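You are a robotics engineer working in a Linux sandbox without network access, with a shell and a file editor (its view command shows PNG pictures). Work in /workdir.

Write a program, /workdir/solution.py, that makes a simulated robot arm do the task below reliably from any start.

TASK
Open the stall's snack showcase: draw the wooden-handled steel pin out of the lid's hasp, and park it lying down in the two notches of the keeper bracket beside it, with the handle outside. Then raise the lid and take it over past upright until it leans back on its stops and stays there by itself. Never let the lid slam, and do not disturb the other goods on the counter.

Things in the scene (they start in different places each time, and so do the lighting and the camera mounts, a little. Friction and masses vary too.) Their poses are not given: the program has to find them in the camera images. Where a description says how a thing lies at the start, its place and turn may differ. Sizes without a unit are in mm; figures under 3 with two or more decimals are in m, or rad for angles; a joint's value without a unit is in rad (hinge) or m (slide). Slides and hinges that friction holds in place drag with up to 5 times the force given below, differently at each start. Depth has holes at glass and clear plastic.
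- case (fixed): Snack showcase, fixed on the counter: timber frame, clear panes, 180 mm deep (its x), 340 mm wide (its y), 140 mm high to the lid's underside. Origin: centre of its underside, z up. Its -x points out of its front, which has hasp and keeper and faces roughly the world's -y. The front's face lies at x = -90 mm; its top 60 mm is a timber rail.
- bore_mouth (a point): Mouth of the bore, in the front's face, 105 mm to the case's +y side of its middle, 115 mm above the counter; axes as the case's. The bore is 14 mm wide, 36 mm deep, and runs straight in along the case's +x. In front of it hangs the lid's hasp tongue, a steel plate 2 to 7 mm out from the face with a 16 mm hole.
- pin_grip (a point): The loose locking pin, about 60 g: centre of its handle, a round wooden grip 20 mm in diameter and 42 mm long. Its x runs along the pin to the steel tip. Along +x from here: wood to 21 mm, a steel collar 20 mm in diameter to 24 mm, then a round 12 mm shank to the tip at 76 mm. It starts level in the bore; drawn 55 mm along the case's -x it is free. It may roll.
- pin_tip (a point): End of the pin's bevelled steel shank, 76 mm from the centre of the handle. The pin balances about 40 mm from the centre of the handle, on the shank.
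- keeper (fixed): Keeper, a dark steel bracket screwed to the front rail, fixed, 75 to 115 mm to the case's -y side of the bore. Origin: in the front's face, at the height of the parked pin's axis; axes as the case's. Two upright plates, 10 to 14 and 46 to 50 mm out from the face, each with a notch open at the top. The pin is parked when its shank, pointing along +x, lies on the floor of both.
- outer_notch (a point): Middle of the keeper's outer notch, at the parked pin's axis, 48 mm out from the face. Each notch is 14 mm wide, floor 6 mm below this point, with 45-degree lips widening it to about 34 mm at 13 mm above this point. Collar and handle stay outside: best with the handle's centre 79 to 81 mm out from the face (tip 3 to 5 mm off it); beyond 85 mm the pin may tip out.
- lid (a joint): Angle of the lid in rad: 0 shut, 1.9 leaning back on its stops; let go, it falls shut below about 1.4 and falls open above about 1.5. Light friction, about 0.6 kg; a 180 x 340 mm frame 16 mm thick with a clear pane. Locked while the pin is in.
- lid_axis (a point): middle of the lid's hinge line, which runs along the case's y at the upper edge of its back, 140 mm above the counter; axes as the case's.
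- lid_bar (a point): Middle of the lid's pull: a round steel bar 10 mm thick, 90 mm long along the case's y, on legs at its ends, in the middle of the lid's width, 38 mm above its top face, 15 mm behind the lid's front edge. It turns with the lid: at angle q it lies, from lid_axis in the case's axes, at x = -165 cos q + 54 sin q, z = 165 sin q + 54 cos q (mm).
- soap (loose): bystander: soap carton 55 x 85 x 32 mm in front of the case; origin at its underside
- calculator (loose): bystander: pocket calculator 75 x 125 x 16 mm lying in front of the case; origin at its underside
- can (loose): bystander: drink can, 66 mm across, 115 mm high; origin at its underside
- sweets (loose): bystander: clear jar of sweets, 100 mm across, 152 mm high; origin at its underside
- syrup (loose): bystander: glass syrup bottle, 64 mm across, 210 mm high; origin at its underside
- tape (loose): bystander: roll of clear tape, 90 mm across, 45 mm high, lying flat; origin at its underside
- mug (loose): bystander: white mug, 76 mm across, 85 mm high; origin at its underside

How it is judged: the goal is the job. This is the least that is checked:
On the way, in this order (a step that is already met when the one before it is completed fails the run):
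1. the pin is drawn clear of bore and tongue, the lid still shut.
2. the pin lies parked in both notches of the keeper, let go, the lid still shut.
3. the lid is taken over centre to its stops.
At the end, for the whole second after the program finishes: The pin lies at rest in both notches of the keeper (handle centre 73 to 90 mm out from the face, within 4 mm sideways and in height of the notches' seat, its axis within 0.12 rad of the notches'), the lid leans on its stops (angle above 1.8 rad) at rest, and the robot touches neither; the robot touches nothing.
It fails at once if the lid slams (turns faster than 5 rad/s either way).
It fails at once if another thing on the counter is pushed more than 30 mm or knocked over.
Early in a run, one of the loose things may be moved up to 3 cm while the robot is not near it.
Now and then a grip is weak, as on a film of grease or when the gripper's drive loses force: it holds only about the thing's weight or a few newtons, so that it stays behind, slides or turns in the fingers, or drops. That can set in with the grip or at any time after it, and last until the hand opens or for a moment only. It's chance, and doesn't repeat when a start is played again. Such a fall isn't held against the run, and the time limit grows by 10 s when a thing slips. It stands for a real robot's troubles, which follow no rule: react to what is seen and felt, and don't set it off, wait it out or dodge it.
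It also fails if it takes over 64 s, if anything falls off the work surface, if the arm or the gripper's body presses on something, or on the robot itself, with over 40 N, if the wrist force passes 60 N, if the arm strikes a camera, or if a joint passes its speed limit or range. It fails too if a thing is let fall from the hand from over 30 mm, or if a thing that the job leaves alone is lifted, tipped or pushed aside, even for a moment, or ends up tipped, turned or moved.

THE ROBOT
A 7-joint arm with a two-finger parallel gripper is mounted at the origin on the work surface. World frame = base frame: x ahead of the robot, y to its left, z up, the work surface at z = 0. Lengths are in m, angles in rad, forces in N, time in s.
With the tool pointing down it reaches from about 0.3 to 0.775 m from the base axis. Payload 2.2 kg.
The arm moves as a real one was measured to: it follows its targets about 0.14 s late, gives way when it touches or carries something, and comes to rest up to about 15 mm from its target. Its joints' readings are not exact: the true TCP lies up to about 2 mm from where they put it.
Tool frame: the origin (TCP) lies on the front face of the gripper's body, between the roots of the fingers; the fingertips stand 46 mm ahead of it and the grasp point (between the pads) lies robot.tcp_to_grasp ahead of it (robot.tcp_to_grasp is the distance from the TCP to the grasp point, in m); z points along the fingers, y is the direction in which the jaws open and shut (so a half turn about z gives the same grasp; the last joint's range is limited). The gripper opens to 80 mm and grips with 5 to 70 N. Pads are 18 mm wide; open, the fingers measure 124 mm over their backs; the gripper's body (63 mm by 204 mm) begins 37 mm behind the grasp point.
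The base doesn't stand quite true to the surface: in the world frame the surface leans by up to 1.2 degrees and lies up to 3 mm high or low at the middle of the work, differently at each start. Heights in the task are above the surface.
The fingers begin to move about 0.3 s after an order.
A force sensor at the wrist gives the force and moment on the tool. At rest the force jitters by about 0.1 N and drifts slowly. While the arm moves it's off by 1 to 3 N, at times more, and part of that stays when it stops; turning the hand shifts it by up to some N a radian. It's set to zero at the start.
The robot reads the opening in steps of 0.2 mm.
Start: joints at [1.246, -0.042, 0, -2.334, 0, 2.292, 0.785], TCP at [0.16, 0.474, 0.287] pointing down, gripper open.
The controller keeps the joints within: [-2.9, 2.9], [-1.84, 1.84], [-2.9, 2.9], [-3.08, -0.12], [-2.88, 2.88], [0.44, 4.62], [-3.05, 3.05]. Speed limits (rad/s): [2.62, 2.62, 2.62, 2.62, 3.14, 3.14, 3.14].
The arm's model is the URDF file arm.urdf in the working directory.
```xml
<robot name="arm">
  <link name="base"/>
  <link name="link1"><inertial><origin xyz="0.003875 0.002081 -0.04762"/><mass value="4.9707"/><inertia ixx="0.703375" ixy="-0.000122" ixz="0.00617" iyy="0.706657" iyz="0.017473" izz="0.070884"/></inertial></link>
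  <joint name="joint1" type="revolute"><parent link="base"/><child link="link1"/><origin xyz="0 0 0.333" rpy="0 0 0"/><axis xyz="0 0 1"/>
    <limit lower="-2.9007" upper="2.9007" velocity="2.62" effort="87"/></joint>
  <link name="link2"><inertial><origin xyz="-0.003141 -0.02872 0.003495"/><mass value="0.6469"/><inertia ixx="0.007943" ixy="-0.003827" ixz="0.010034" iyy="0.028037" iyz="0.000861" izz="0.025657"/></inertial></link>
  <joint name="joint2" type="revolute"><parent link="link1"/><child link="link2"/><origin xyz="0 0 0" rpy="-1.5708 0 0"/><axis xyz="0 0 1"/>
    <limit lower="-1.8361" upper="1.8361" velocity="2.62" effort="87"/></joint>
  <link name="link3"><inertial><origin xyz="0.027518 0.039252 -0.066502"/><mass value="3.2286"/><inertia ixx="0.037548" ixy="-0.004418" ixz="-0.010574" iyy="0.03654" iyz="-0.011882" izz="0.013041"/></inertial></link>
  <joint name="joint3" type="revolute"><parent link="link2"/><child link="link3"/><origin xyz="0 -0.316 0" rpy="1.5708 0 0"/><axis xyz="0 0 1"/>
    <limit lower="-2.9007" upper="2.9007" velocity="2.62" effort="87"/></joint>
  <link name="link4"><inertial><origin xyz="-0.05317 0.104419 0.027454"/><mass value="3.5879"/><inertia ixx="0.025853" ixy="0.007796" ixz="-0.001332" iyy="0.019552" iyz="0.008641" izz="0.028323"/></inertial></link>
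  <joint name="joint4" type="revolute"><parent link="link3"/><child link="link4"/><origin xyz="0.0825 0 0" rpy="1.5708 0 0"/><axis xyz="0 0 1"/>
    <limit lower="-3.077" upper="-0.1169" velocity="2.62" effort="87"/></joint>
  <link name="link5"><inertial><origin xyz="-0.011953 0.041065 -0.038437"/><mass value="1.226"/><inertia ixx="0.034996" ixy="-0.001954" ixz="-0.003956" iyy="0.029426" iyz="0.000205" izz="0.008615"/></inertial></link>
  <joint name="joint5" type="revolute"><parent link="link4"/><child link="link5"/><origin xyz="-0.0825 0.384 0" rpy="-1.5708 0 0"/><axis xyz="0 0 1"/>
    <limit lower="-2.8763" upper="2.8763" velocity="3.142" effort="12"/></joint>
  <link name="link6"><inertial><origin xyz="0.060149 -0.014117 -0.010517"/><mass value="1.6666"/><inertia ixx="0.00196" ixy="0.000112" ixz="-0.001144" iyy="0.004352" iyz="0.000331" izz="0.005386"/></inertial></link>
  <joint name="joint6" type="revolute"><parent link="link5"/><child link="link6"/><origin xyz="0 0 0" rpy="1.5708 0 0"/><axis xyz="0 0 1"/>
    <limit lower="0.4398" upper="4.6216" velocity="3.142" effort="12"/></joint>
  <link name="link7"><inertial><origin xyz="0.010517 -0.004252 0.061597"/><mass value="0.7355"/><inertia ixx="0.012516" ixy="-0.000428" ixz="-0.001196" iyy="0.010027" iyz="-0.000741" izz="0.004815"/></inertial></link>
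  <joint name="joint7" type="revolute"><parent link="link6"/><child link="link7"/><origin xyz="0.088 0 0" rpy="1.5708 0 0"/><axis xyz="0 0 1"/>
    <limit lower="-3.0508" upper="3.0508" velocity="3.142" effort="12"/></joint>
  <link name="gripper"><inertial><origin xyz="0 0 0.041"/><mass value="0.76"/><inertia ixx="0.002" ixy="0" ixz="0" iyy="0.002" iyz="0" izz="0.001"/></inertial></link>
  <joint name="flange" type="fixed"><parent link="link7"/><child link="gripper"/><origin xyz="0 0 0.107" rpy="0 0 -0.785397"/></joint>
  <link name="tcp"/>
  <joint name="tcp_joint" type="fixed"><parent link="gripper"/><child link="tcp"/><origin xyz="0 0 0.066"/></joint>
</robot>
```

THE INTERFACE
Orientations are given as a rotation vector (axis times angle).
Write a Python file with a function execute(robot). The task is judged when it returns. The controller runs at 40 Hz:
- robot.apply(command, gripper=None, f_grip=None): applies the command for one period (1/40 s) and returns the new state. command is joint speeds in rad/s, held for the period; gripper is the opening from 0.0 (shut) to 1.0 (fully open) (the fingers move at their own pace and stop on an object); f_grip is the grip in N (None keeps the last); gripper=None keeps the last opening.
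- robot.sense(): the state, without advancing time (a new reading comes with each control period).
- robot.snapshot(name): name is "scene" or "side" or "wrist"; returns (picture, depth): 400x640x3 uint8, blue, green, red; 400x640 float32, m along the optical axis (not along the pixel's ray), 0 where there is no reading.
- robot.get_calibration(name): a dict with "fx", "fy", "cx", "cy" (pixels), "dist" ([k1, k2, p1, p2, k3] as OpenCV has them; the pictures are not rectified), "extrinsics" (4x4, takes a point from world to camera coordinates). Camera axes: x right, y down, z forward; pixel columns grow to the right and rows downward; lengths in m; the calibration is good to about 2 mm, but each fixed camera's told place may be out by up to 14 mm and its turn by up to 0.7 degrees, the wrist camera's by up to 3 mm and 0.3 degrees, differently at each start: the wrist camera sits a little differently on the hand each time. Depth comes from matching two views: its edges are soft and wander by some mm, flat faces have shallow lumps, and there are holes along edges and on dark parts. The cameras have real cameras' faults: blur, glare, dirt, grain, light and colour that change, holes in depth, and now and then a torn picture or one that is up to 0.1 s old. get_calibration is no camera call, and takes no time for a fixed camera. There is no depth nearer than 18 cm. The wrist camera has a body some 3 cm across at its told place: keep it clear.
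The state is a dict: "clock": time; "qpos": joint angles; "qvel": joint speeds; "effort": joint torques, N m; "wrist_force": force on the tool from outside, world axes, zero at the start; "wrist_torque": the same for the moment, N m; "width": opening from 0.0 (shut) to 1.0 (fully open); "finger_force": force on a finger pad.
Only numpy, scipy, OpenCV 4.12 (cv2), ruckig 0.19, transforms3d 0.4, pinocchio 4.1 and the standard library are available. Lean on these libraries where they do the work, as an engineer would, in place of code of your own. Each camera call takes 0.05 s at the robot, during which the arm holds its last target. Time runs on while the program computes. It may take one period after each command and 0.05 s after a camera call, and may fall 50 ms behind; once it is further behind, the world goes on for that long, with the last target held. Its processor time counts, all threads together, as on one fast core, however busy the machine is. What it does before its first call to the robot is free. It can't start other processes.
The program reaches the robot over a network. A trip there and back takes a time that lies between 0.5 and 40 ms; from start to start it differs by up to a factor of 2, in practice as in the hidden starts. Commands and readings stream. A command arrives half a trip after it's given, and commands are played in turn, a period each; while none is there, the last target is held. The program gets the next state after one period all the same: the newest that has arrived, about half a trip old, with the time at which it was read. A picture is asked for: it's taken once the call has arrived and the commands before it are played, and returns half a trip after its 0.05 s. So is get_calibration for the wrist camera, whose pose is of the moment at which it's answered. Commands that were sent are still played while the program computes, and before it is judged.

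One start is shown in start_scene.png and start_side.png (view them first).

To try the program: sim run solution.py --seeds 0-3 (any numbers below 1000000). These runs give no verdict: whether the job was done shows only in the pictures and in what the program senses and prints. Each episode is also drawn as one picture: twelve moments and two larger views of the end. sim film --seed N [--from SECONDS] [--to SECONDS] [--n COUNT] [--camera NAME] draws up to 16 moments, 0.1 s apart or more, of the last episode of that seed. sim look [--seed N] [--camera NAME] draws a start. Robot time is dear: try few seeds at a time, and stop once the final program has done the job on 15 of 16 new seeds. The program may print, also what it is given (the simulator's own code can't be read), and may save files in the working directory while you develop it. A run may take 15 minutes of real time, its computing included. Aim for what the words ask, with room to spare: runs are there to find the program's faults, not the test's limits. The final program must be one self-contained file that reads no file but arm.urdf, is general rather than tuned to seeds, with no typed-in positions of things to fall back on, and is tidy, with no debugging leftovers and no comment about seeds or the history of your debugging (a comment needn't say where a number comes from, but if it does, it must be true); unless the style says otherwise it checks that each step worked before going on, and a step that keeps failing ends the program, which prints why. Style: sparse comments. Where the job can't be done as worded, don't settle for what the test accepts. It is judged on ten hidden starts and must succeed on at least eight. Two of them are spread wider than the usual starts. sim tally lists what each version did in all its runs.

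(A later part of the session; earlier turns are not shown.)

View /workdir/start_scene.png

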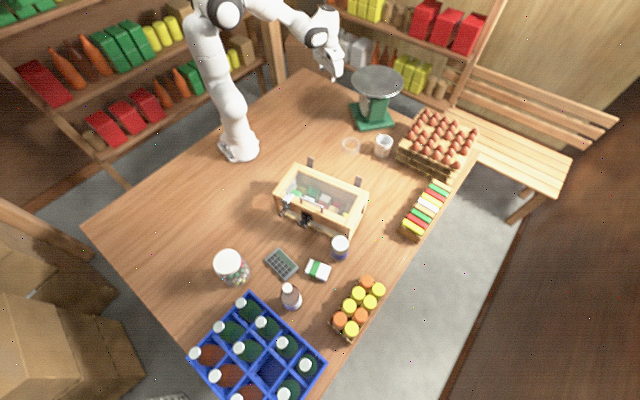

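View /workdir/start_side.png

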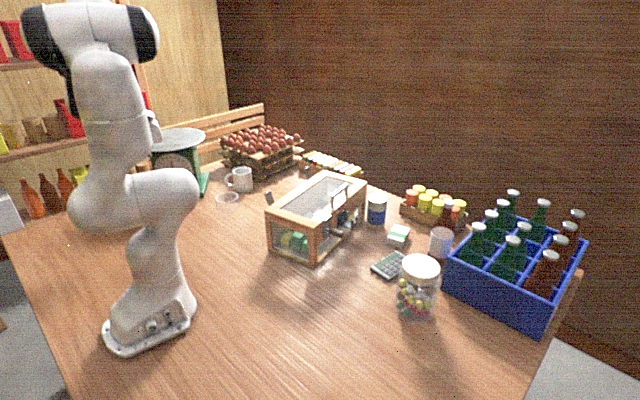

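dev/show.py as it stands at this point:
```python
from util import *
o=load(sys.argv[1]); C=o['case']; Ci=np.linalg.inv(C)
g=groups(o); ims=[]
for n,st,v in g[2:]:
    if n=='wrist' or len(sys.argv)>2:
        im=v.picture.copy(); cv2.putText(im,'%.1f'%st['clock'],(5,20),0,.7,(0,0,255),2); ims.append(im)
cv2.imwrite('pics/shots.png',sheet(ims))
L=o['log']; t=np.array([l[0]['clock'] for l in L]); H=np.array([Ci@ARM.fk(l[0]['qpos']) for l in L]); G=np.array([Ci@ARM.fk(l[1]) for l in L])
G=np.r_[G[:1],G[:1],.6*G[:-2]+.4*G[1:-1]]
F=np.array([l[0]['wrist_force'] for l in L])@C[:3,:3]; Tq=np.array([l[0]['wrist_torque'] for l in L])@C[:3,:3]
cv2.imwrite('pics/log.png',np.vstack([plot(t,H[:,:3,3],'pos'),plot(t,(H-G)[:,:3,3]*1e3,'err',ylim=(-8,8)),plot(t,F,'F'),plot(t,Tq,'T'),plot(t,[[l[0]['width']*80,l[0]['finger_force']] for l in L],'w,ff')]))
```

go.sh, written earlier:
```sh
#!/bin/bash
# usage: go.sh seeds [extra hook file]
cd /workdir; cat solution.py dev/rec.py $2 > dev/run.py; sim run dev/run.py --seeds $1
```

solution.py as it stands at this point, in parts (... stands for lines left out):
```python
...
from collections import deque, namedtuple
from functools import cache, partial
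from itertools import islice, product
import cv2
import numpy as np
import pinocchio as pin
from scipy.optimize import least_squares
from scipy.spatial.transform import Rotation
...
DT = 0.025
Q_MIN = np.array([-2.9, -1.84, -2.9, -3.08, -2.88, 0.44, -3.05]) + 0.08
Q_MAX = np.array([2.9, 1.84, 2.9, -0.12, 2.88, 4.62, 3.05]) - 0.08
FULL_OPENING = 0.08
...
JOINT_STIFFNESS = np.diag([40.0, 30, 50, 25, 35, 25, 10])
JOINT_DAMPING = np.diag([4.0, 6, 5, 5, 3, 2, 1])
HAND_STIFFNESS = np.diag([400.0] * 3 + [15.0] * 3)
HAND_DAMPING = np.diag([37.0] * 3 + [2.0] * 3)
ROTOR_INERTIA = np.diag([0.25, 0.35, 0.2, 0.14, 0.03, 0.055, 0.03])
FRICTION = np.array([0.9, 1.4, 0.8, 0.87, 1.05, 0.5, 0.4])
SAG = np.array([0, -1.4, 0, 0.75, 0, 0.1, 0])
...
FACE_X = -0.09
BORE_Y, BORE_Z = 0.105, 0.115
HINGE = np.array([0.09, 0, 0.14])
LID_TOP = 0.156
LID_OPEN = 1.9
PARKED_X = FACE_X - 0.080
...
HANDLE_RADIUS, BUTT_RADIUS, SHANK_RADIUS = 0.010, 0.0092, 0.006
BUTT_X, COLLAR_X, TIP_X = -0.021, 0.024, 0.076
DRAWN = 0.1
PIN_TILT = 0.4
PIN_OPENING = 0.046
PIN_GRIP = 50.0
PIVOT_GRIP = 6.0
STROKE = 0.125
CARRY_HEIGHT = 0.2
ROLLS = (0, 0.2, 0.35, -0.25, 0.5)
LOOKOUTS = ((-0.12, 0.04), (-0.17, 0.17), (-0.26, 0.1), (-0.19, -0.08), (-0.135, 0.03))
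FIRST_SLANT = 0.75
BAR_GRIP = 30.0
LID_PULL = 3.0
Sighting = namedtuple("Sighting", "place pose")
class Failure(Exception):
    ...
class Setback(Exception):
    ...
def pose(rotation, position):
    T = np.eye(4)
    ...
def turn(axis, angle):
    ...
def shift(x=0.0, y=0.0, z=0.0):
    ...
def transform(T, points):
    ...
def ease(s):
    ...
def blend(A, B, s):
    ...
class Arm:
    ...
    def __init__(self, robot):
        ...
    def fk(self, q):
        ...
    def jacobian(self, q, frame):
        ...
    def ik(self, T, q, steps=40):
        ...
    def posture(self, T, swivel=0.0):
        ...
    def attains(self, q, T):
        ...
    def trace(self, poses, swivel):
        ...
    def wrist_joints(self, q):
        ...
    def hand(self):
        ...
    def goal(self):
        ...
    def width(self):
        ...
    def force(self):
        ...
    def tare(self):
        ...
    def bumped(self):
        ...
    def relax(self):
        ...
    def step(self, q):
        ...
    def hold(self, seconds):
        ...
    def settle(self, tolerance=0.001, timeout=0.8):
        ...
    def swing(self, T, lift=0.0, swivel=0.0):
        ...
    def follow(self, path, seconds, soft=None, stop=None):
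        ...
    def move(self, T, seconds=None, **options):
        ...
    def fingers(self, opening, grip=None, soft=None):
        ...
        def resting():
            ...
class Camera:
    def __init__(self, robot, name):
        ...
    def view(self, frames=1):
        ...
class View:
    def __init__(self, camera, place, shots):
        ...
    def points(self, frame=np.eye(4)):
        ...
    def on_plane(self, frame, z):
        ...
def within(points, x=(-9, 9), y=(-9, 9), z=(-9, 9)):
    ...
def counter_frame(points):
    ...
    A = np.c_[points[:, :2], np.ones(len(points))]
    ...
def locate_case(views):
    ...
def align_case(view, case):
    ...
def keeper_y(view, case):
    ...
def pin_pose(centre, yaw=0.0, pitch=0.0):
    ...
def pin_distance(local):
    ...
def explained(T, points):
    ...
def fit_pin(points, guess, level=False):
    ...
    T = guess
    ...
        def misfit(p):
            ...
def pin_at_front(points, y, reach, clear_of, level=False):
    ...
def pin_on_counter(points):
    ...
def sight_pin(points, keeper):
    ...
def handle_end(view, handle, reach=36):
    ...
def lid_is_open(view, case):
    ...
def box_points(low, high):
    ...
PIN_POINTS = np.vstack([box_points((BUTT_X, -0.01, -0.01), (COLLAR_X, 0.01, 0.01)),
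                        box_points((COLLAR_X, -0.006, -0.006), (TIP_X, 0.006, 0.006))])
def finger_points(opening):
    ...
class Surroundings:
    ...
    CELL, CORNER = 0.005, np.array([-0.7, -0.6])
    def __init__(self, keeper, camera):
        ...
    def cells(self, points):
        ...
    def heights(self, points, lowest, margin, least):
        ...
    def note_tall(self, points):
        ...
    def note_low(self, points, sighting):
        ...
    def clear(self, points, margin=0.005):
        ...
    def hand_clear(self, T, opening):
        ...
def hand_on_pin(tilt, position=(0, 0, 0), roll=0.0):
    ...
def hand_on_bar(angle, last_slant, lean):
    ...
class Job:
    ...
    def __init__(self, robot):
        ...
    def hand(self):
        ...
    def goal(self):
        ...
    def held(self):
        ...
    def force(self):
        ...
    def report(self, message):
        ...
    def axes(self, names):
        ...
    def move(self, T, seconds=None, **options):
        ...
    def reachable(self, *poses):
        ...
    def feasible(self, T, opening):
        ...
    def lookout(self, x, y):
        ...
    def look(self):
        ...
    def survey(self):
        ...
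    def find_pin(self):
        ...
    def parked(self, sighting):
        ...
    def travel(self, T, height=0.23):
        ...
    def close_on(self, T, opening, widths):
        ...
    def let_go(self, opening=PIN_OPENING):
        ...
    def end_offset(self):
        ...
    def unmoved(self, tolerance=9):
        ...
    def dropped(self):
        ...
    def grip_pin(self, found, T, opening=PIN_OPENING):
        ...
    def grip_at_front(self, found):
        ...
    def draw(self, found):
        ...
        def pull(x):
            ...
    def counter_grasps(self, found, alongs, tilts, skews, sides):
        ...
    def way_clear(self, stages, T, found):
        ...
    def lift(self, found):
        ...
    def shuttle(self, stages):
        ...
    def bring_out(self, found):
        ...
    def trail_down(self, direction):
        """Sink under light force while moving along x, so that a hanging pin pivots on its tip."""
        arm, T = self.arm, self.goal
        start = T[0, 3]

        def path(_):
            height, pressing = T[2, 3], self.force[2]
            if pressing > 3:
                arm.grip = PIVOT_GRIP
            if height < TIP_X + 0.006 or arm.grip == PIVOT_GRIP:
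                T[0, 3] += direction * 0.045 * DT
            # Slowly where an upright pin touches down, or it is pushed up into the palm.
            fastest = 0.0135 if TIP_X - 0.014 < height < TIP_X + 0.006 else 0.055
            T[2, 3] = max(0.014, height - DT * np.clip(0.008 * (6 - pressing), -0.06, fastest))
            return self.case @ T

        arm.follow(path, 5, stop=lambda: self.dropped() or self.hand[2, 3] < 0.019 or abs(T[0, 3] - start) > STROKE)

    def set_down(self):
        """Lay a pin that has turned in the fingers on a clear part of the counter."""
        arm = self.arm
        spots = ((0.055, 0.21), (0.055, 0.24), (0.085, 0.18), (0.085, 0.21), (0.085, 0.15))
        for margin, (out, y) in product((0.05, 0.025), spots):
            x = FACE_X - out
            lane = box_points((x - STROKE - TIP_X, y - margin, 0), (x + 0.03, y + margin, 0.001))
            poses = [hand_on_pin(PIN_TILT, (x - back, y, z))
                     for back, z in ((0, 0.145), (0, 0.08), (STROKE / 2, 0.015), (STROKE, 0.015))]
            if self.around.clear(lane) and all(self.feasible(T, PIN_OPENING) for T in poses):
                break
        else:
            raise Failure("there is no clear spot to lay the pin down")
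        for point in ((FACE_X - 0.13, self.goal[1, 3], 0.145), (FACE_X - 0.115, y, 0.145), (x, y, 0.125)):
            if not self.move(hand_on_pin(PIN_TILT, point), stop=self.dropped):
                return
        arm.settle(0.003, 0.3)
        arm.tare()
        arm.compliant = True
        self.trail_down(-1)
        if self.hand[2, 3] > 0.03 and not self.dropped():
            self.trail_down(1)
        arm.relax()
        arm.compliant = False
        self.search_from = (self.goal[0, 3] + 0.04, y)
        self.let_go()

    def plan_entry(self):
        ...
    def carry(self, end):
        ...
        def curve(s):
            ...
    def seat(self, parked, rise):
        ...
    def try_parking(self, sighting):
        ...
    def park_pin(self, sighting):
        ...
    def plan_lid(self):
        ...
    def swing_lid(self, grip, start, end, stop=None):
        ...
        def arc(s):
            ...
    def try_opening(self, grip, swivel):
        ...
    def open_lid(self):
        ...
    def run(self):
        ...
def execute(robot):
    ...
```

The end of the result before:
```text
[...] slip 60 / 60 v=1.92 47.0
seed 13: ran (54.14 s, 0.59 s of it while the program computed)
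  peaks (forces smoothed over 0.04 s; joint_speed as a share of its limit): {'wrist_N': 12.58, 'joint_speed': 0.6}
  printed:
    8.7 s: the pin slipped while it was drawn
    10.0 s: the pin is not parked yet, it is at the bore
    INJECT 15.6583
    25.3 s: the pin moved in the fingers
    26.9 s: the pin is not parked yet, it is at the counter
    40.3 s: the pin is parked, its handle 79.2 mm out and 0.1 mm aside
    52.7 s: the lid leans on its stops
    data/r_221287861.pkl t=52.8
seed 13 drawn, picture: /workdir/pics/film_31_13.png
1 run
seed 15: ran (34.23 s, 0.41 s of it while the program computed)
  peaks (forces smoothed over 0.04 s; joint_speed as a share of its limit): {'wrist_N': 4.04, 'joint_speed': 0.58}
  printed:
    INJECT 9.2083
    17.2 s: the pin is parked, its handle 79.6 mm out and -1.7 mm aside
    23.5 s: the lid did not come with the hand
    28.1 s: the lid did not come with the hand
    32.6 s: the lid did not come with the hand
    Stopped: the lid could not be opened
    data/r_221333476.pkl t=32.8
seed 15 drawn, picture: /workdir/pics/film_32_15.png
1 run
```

```bash
cd /workdir; cat > dev/hookd.py <<'E'
_H=dict(n=0,out=False,done=False)
def _hook(s,g,f):
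    if _JOB and _JOB[0].grasp is not None and g==0 and not _H['done']:
        if _H['n'] or -0.09-_JOB[0].held[0,3]>.105:
            _H['n']+=1
            if _H['n']<=STEPS: return OP/80,f
            if AFTER: return AFTER/80,f
    return g,f
_sd=Job.set_down
def _s(j):
    j.wrist.view(); _sd(j); _H['done']=True; print('hand',j.hand[:3,3],j.arm.state['clock']); s=j.find_pin(); print(s.place,s.pose[:3,3],s.pose[:3,0]); raise Failure('test over')
Job.set_down=_s
E
t(){ (echo "STEPS,OP,AFTER=$2"; cat dev/hookd.py) > dev/hook1.py; dev/go.sh $1 dev/hook1.py | grep -v "drawn\|run$\|printed"; }
t 13 10,19.8,19.75; t 16 12,19.8,0; t 17 9,19.82,0; t 5 14,19.8,19.75; sim film --seed 13 --from 11 --to 19 --n 16 --camera wrist
```

```text
seed 13: ran (21.4 s, 0.47 s of it while the program computed)
  peaks (forces smoothed over 0.04 s; joint_speed as a share of its limit): {'wrist_N': 5.18, 'joint_speed': 0.59}
    hand [-0.2798  0.2098  0.0631] 18.2167
    counter [-0.2544  0.2096  0.0108] [ 0.9963  0.0013 -0.0861]
    Stopped: test over
    data/r_221371213.pkl t=20.1
seed 16: ran (24.48 s, 0.52 s of it while the program computed)
  peaks (forces smoothed over 0.04 s; joint_speed as a share of its limit): {'wrist_N': 10.6, 'joint_speed': 0.49}
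    hand [-0.1659  0.2099  0.0677] 21.2417
    counter [-0.1488  0.2087  0.0111] [-0.9968  0.0105 -0.079 ]
    Stopped: test over
    data/r_221407516.pkl t=23.1
seed 17: ran (21.51 s, 0.52 s of it while the program computed)
  peaks (forces smoothed over 0.04 s; joint_speed as a share of its limit): {'wrist_N': 6.94, 'joint_speed': 0.47}
    hand [-0.2834  0.2097  0.0641] 18.2333
    counter [-0.2594  0.2097  0.011 ] [ 0.9967  0.0026 -0.0814]
    Stopped: test over
    data/r_221434978.pkl t=20.2
seed 5: ran (21.12 s, 0.45 s of it while the program computed)
  peaks (forces smoothed over 0.04 s; joint_speed as a share of its limit): {'wrist_N': 1.68, 'joint_speed': 0.47}
    hand [-0.2712  0.21    0.0639] 17.925
    counter [-0.2648  0.2102  0.011 ] [-0.9969  0.0119 -0.0773]
    Stopped: test over
    data/r_221460652.pkl t=19.8
picture: /workdir/pics/part_7_13.png
```

```bash
cd /workdir; sim film --seed 16 --from 12.5 --to 20.5 --n 16 --camera wrist; python3 dev/show.py data/r_221407516.pkl
```

View /workdir/pics/part_7_13.png

View /workdir/pics/part_8_16.png

View /workdir/pics/log.png

```text
picture: /workdir/pics/part_8_16.png
```

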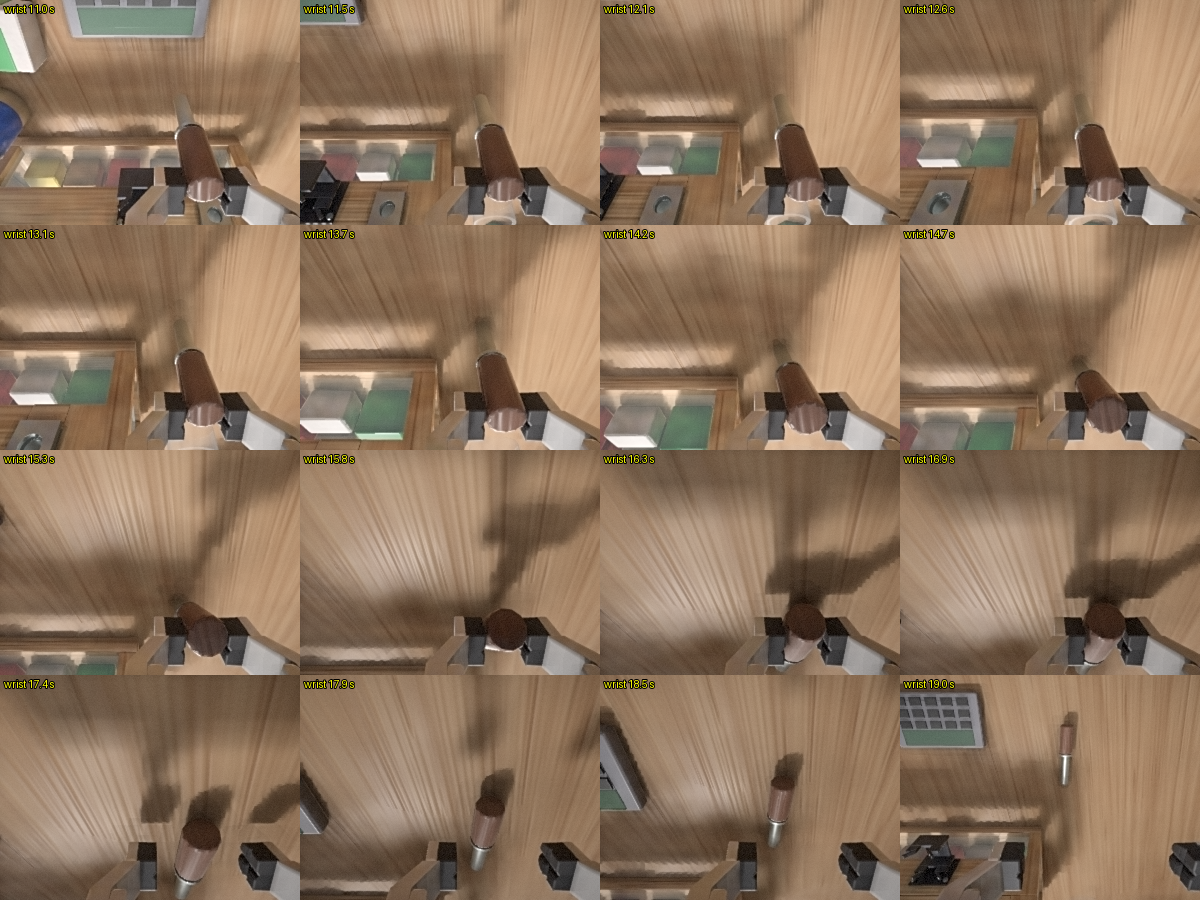

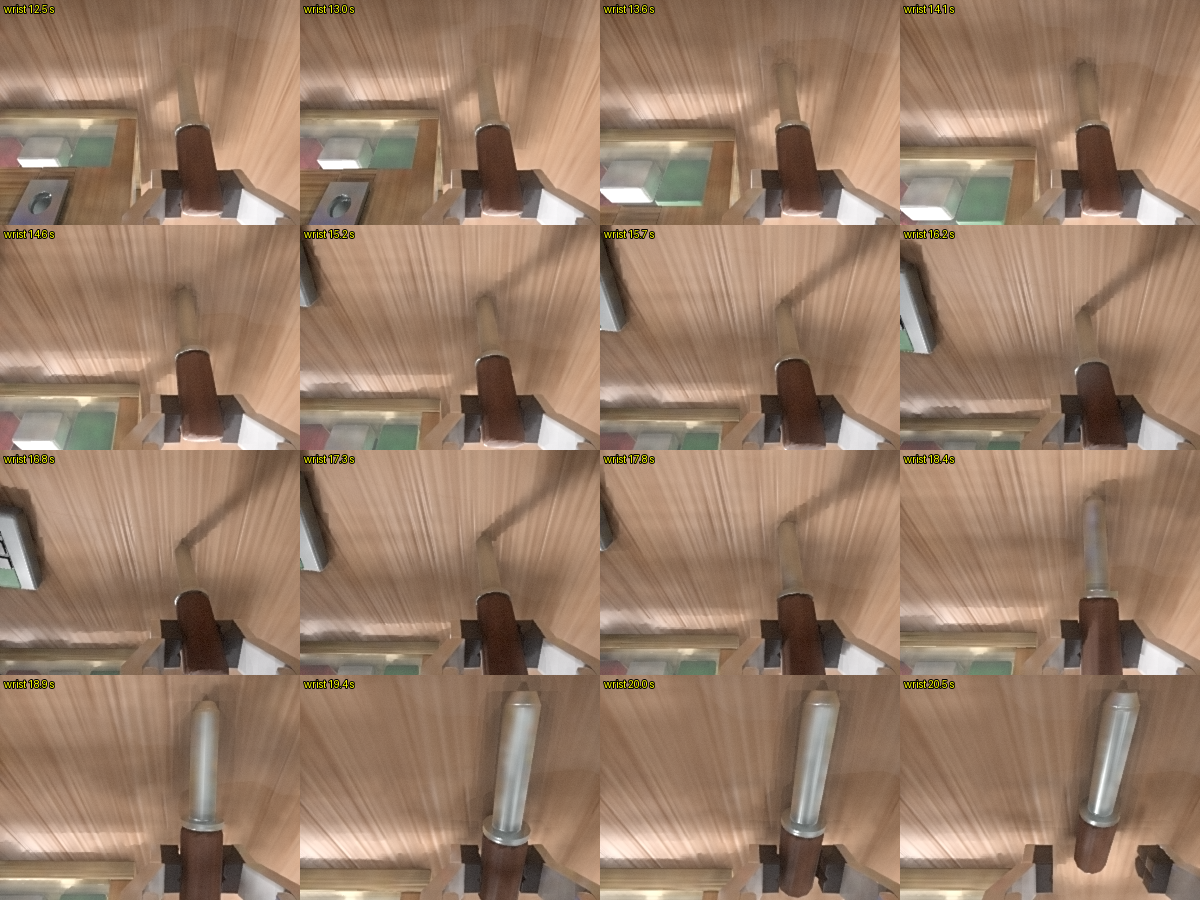

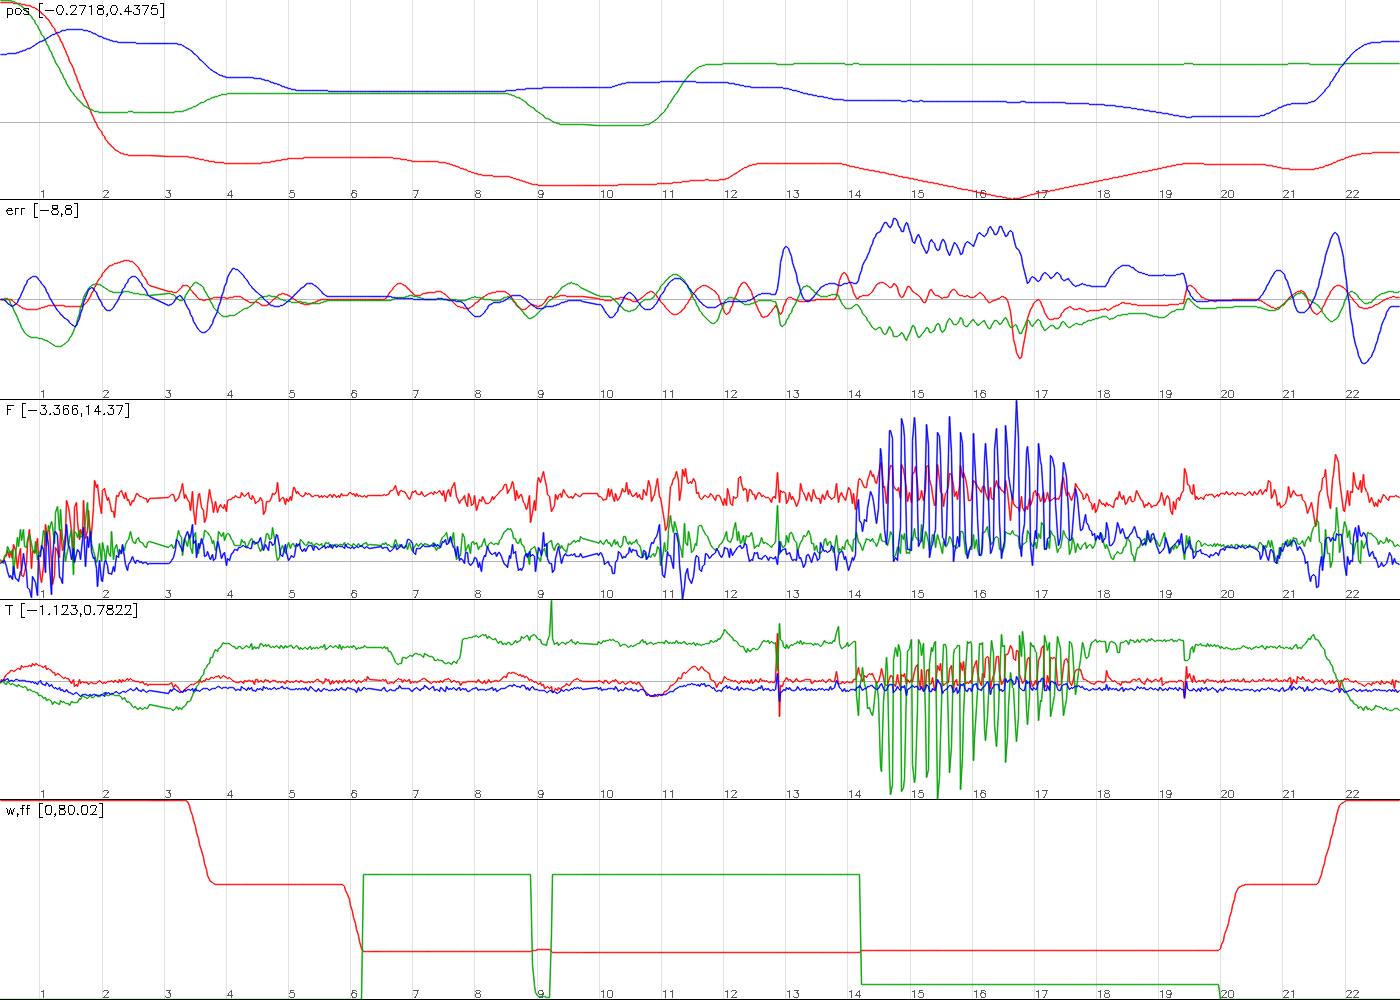

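```bash
cd /workdir; python3 - <<'E'
s=open('solution.py').read()
def rep(a,b):
    global s
    assert s.count(a)==1,(s.count(a),a)
    s=s.replace(a,b)
rep('''        start = T[0, 3]

        def path(_):
''','''        start, sinking = T[0, 3], 0.0

        def path(_):
            nonlocal sinking
''')
rep('''            T[2, 3] = max(0.014, height - DT * np.clip(0.008 * (6 - pressing), -0.06, fastest))
''','''            sinking += 0.2 * (np.clip(0.007 * (7 - pressing), -0.06, fastest) - sinking)
            T[2, 3] = max(0.014, height - sinking * DT)
''')
rep('''            self.trail_down(1)
        arm.relax()
        arm.compliant = False
''','''            self.trail_down(1)
        arm.relax()
        arm.compliant = False
        if self.hand[2, 3] < 0.03 and self.hand[0, 3] > FACE_X - 0.13:
            self.move(shift(x=FACE_X - 0.15 - self.goal[0, 3]) @ self.goal, stop=self.dropped)
''')
open('solution.py','w').write(s)
E
sed -i "s/; s=j.find_pin(); print(s.place,s.pose\[:3,3\],s.pose\[:3,0\]); raise Failure('test over')//" dev/hookd.py
(echo "STEPS,OP,AFTER=12,19.8,0"; cat dev/hookd.py) > dev/hook1.py; dev/go.sh 16 dev/hook1.py | tee /tmp/o; python3 dev/show.py $(grep -o 'data/r_[0-9]*.pkl' /tmp/o); sed -n 395,735p solution.py
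```

View /workdir/pics/log.png

```text
seed 16: ran (47.93 s, 0.44 s of it while the program computed)
  peaks (forces smoothed over 0.04 s; joint_speed as a share of its limit): {'wrist_N': 7.29, 'joint_speed': 0.57}
  printed:
    hand [-0.2671  0.2092  0.0637] 18.9333
    18.9 s: the pin moved in the fingers
    20.6 s: the pin is not parked yet, it is at the counter
    34.3 s: the pin is parked, its handle 79.2 mm out and 0.3 mm aside
    46.5 s: the lid leans on its stops
    data/r_221551385.pkl t=46.5
seed 16 drawn, picture: /workdir/pics/film_37_16.png
1 run


def pin_distance(local):
    """Signed distance from the pin's surface, for points in its frame."""
    radius = np.hypot(local[:, 1], local[:, 2])
    parts = ((BUTT_X, COLLAR_X, HANDLE_RADIUS), (BUTT_X, TIP_X, SHANK_RADIUS))
    return np.min([np.max([start - local[:, 0], local[:, 0] - end, radius - r], axis=0)
                   for start, end, r in parts], axis=0)


def explained(T, points):
    return np.mean(np.abs(pin_distance(transform(np.linalg.inv(T), points))) < 0.002)


def fit_pin(points, guess, level=False):
    """Fit the pin to the points near a guessed pose; None if they do not show its handle."""
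    T = guess
    for reach in (0.009, 0.004):
        local = transform(np.linalg.inv(T), points)
        local = local[(pin_distance(local) < reach) & (local[:, 2] > -0.002)]
        if len(local) < 80:
            return None
        local = local[::len(local) // 800 + 1]

        def misfit(p):
            moved = pin_pose((0, p[0], p[1]), *p[2:])
            return pin_distance((local - moved[:3, 3]) @ moved[:3, :3])

        p = least_squares(misfit, np.zeros(2 if level else 4), loss="cauchy", f_scale=0.001,
                          x_scale="jac", max_nfev=20).x
        T = T @ pin_pose((0, p[0], p[1]), *p[2:])
        local = within(transform(np.linalg.inv(T), points), x=(-0.04, 0.035), z=(0.0065, 0.013))
        crest = local[np.abs(np.hypot(local[:, 1], local[:, 2]) - HANDLE_RADIUS) < 0.002, 0]
        if len(crest) < 60:
            return None
        near, far = np.percentile(crest, [10, 60])
        T = T @ shift(x=near - 0.2 * (far - near) - BUTT_X)
    return T if 0.014 < far - near < 0.03 else None


def pin_at_front(points, y, reach, clear_of, level=False):
    """The pin, if its handle sticks out from the front near the given y."""
    points = within(points, x=(FACE_X - 0.14, FACE_X - 0.011), y=(y - reach, y + reach), z=(0.085, 0.17))
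    handle = within(points, x=(FACE_X - 0.14, FACE_X - clear_of), z=(0.095, 0.17))
    if len(handle) < 100:
        return None
    guess = np.median(handle, axis=0) - (0, 0, 0.008)
    guess[0] = np.percentile(handle[:, 0], 3) - BUTT_X
    for pitch in (0,) if level else (0, 0.4, -0.25):
        T = fit_pin(points, pin_pose(guess, 0, pitch), level)
        if T is not None and explained(T, handle) > 0.6:
            return T
    return None


def pin_on_counter(points):
    """The pin, found as a narrow ridge on the counter or on something flat."""
    cell, corner, unknown = 0.002, np.array([-0.5, -0.4]), 1.0
    points = within(points, x=(-0.499, 0.099), y=(-0.399, 0.449), z=(-0.01, 0.06))
    points = points[(points[:, 0] < FACE_X - 0.003) | (np.abs(points[:, 1]) > 0.173)]
    index = tuple(((points[:, :2] - corner) / cell).astype(int).T)
    height = np.full((300, 425), unknown, np.float32)
    np.minimum.at(height, index, points[:, 2].astype(np.float32))
    ground = cv2.morphologyEx(height, cv2.MORPH_OPEN, np.ones((17, 17)))
    ridge = ((height < unknown) & (height - ground > 0.005)).astype(np.uint8)
    bare = (height < 0.004).astype(np.uint8)
    for operation in (cv2.MORPH_CLOSE, cv2.MORPH_OPEN):
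        ridge = cv2.morphologyEx(ridge, operation, np.ones((3, 3)))
    count, labels, stats, _ = cv2.connectedComponentsWithStats(ridge)
    best, best_score = None, 0.78
    for label in range(1, count):
        if not 100 < stats[label, cv2.CC_STAT_AREA] < 1000:
            continue
        blob = points[(labels[index] == label) & (points[:, 2] > ground[index] + 0.005)]
        middle = blob.mean(axis=0)
        nearby = points[np.linalg.norm(points - middle, axis=1) < 0.1]
        axis = np.linalg.svd(blob[:, :2] - middle[:2], full_matrices=False)[2][0]
        if np.ptp(blob[:, :2] @ axis) < 0.07:
            continue
        for direction in (axis, -axis):
            along = (blob[:, :2] - middle[:2]) @ direction
            butt = np.percentile(along, 2)
            top = np.percentile(blob[along < butt + 0.04, 2], 80)
            centre = np.r_[middle[:2] + (butt - BUTT_X) * direction, top - HANDLE_RADIUS]
            guess = pin_pose(centre, np.arctan2(direction[1], direction[0]), 0.06)
            T = fit_pin(nearby[nearby[:, 2] > 0.005], guess)
            if T is None:
                continue
            spine = transform(T, np.linspace((BUTT_X + 0.004, 0, 0), (TIP_X - 0.006, 0, 0), 30))
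            cells = np.clip(((spine[:, :2] - corner) / cell).astype(int), 0, np.array(height.shape) - 1)
            score = explained(T, blob) - 2 * bare[tuple(cells.T)].mean()
            if score > best_score:
                best, best_score = T, score
    return best


def sight_pin(points, keeper):
    if (found := pin_at_front(points, keeper, 0.03, 0.056)) is not None:
        return Sighting("keeper", found)
    if (found := pin_at_front(points, BORE_Y, 0.025, 0.012)) is not None:
        return Sighting("bore", found)
    if (found := pin_on_counter(points)) is not None:
        return Sighting("counter", found)
    return None


def handle_end(view, handle, reach=36):
    """Offset in pixels of the handle's end face from where a pin pose puts it, and the match's strength."""
    angles = np.linspace(0, 2 * np.pi, 72, endpoint=False)
    rim = np.c_[np.full(72, BUTT_X), BUTT_RADIUS * np.cos(angles), BUTT_RADIUS * np.sin(angles)]
    rim = transform(np.linalg.inv(view.place) @ handle, rim)
    outline = cv2.projectPoints(rim, np.zeros(3), np.zeros(3), view.camera.matrix, view.camera.dist)[0][:, 0]
    tangents = (np.roll(outline, -1, axis=0) - np.roll(outline, 1, axis=0)) @ (1, 1j)
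    corners = outline.round().astype(int) - reach
    origin, size = corners.min(axis=0), np.ptp(corners, axis=0) + 2 * reach + 1
    patch = cv2.getRectSubPix(view.picture, size.tolist(), (origin + (size - 1) / 2).tolist(), patchType=cv2.CV_32F)
    colour = np.log(patch + 10)
    colour = cv2.GaussianBlur(3 * colour - 2 * colour.mean(axis=2, keepdims=True), (0, 0), 1.5)
    down, right = np.gradient(colour, axis=(0, 1))
    slope = right + 1j * down
    # Squared directions make the match blind to which side of an edge is the brighter.
    edges = (slope ** 2).sum(axis=2) / (np.linalg.norm(slope, axis=2) + 0.015) ** 2
    normals = -(tangents / np.abs(tangents)) ** 2
    score = np.mean([(edges[v:v + 2 * reach + 1, u:u + 2 * reach + 1] * normal.conj()).real
                     for (u, v), normal in zip(corners - origin, normals)], axis=0)
    _, best, _, place = cv2.minMaxLoc(score)
    return np.array(place) - reach, best


def lid_is_open(view, case):
    """Whether the lid's frame is seen leaning on its stops."""
    lid = case @ pose(turn("y", LID_OPEN), HINGE)
    frame = within(view.points(lid), x=(-0.19, -0.09), y=(-0.185, 0.185), z=(-0.025, 0.035))
    return len(frame) > 200


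def box_points(low, high):
    axes = [np.linspace(a, b, int(np.ceil((b - a) / 0.011)) + 1) for a, b in zip(low, high)]
    points = np.stack(np.meshgrid(*axes), axis=-1).reshape(-1, 3)
    return points[(np.isclose(points, low) | np.isclose(points, high)).any(axis=1)]


PIN_POINTS = np.vstack([box_points((BUTT_X, -0.01, -0.01), (COLLAR_X, 0.01, 0.01)),
                        box_points((COLLAR_X, -0.006, -0.006), (TIP_X, 0.006, 0.006))])


@cache
def finger_points(opening):
    half = opening / 2
    finger = np.vstack([box_points((-0.009, half, -0.01), (0.009, half + 0.012, 0.009)),
                        box_points((-0.01, half, -0.037), (0.01, half + 0.022, -0.02))])
    return np.vstack([finger, finger * (1, -1, 1)])


class Surroundings:
    """What the hand must keep clear of, in the case frame."""

    CELL, CORNER = 0.005, np.array([-0.7, -0.6])

    def __init__(self, keeper, camera):
        self.boxes = np.array([
            [(FACE_X, -0.17, -1), (0.09, 0.17, LID_TOP)],
            [(FACE_X - 0.007, BORE_Y - 0.016, 0.09), (FACE_X, BORE_Y + 0.016, 0.16)],
            [(FACE_X - 0.05, keeper - 0.023, 0.085), (FACE_X, keeper + 0.023, 0.131)],
            [(-0.08, -0.05, LID_TOP), (-0.07, 0.05, 0.2)]])
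        self.body = np.vstack([
            box_points((-0.0315, -0.102, -0.103), (0.0315, 0.102, -0.037)),
            box_points((-0.042, -0.042, -0.16), (0.042, 0.042, -0.103)),
            box_points(camera - 0.018, camera + 0.018)])
        self.tall = np.zeros((220, 240), np.float32)
        self.low = np.zeros_like(self.tall)

    def cells(self, points):
        cells = ((points[:, :2] - self.CORNER) / self.CELL).astype(int)
        return tuple(np.clip(cells, 0, np.array(self.tall.shape) - 1).T)

    def heights(self, points, lowest, margin, least):
        """Height map of the loose things, from cells that have at least so many points."""
        points = within(points, x=(-0.69, 0.1), y=(-0.59, 0.59), z=(lowest, 0.26))
        x, y, z = points.T
        case = (x > FACE_X - 0.012 - margin) & (np.abs(y) < 0.176 + margin)
        fittings = (x > FACE_X - 0.11 - margin) & (np.abs(y - 0.045) < 0.09 + margin) & (z > 0.035)
        points = points[~case & ~fittings]
        height, count = np.zeros_like(self.tall), np.zeros_like(self.tall)
        np.maximum.at(height, self.cells(points), points[:, 2].astype(np.float32))
        np.add.at(count, self.cells(points), 1)
        height[cv2.boxFilter(count, -1, (3, 3), normalize=False) < least] = 0
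        size = 2 * round(margin / self.CELL) + 1
        return cv2.dilate(height, cv2.getStructuringElement(cv2.MORPH_ELLIPSE, (size, size)))

    def note_tall(self, points):
        self.tall = np.maximum(self.tall, self.heights(points, 0.07, 0.025, 7))

    def note_low(self, points, sighting):
        if sighting is not None:
            points = points[pin_distance(transform(np.linalg.inv(sighting.pose), points)) > 0.012]
        self.low = self.heights(points, 0.007, 0.005, 50)

    def clear(self, points, margin=0.005):
        inside = (points[:, None] > self.boxes[:, 0] - margin) & (points[:, None] < self.boxes[:, 1] + margin)
        cells = self.cells(points)
        height = np.maximum(self.tall[cells], self.low[cells])
        return not inside.all(axis=2).any() and not ((height > 0) & (points[:, 2] < height + margin)).any()

    def hand_clear(self, T, opening):
        body, fingers = transform(T, self.body), transform(T, finger_points(opening))
        return body[:, 2].min() > 0.01 and self.clear(fingers, 0.002) and self.clear(body)


def hand_on_pin(tilt, position=(0, 0, 0), roll=0.0):
    """Hand pose with its jaws along y and its camera toward -x, leaning to -x by tilt and to +y by roll."""
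    return pose(turn("yx", (-tilt, -roll)) @ np.diag([-1.0, 1, -1]), position)


def hand_on_bar(angle, last_slant, lean):
    """Hand pose on the lid's bar, slanted toward the lid's front edge and leaning along the bar.

    The slant puts one jaw across the bar's path, so the lid's weight does not hang on friction.
    """
    gain = last_slant - FIRST_SLANT
    slant = FIRST_SLANT + gain * np.tanh(angle / gain)
    rotation = turn("y", -slant) @ turn("z", -np.pi / 2) @ np.diag([1.0, -1, -1]) @ turn("y", lean)
    return pose(turn("y", angle), HINGE) @ pose(rotation, (-0.165, 0.012, 0.054)) @ shift(z=0.002)


class Job:
    """Poses are in the case frame, except where they go to the arm."""

    def __init__(self, robot):
        self.arm = Arm(robot)
        self.fixed = [Camera(robot, "scene"), Camera(robot, "side")]
        self.wrist = Camera(robot, "wrist")
        self.case = self.keeper = self.around = None
        self.seat_z = BORE_Z
        self.grasp = self.end_in_picture = None
        self.search_from = LOOKOUTS[0]

    @property
    def hand(self):
        return np.linalg.inv(self.case) @ self.arm.hand

    @property
    def goal(self):
        return np.linalg.inv(self.case) @ self.arm.goal

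    @property
    def held(self):
        """The pin's pose if it has not moved in the fingers."""
        return self.hand @ np.linalg.inv(self.grasp)

    @property
    def force(self):
        return self.case[:3, :3].T @ self.arm.force

    def report(self, message):
        print(f"{self.arm.state['clock']:.1f} s: {message}")

    def axes(self, names):
        return self.case[:3, ["xyz".index(name) for name in names]].T

    def move(self, T, seconds=None, **options):
        return self.arm.move(self.case @ T, seconds, **options)

    def reachable(self, *poses):
        return all(self.arm.posture(self.case @ T) is not None for T in poses)

    def feasible(self, T, opening):
        if np.linalg.norm((self.case @ T)[:2, 3]) < 0.27 or not self.around.hand_clear(T, opening):
            return False
        q = self.arm.posture(self.case @ T)
        if q is None:
            return False
        joints = transform(np.linalg.inv(self.case), self.arm.wrist_joints(q))
        return self.around.clear(np.vstack([box_points(joint - 0.05, joint + 0.05) for joint in joints]))

    def lookout(self, x, y):
        """A pose from which the wrist camera looks down at the front, or None."""
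        poses = (pin_pose((x, y, 0.29), yaw) @ hand_on_pin(0) for yaw in (0, 0.2, 0.4, 0.6))
        return next((T for T in poses if self.reachable(T)), None)

    def look(self):
        self.arm.settle(0.003, 0.4)
        self.arm.hold(0.15)
        return self.wrist.view(3)

    def survey(self):
        for _ in range(3):
            views = [camera.view() for camera in self.fixed]
            self.case = locate_case(views)
            if self.case is not None:
                break
        else:
            raise Failure("the case was not found")
        for lift, x, y in ((0.07, -0.12, 0.04), (0, -0.135, 0.03), (0, -0.11, 0.05)):
            viewpoint = self.lookout(x, y)
            if viewpoint is None:
                raise Failure("the case is out of the arm's reach")
            self.arm.swing(self.case @ viewpoint, lift)
            view = self.look()
            case = align_case(view, self.case)
            found = None if case is None else pin_at_front(view.points(case), BORE_Y, 0.035, 0.012, level=True)
            if found is None or abs(found[2, 3] - BORE_Z) > 0.006:
                continue
            self.case = case @ shift(y=found[1, 3] - BORE_Y)
            self.keeper = keeper_y(view, self.case)
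            if self.keeper is not None:
                break
        else:
            raise Failure("the front, the pin or the keeper was not made out")
        found[1, 3] = BORE_Y
        self.seat_z = found[2, 3]
        self.around = Surroundings(self.keeper, (np.linalg.inv(self.arm.hand) @ view.place)[:3, 3])
        for fixed in views:
            self.around.note_tall(within(fixed.points(self.case), x=(-0.7, FACE_X), y=(-0.6, 0.35)))
        self.around.note_low(view.points(self.case), None)
        return Sighting("bore", found)

    def find_pin(self):
        self.arm.opening = FULL_OPENING
        places, self.search_from = dict.fromkeys((self.search_from,) + LOOKOUTS), LOOKOUTS[0]
        for x, y in places:
            viewpoint = self.lookout(x, y)
            if viewpoint is None:
                continue
            self.travel(viewpoint)
            points = self.look().points(self.case)
            sighting = sight_pin(points, self.keeper)
            if sighting is not None:
                self.around.note_low(points, sighting)
                return sighting
        raise Failure("the pin is nowhere to be seen")

    def parked(self, sighting):
        x, y, z = sighting.pose[:3, 3] - (PARKED_X, self.keeper, self.seat_z)
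        return (sighting.place == "keeper" and abs(x) < 0.0045 and abs(y) < 0.004 and abs(z) < 0.003
                and sighting.pose[0, 0] > np.cos(0.1))

    def travel(self, T, height=0.23):
        """Go to T; long or turning moves pass above everything."""
        start = self.goal
        angle = np.linalg.norm(pin.log3(start[:3, :3].T @ T[:3, :3]))
```

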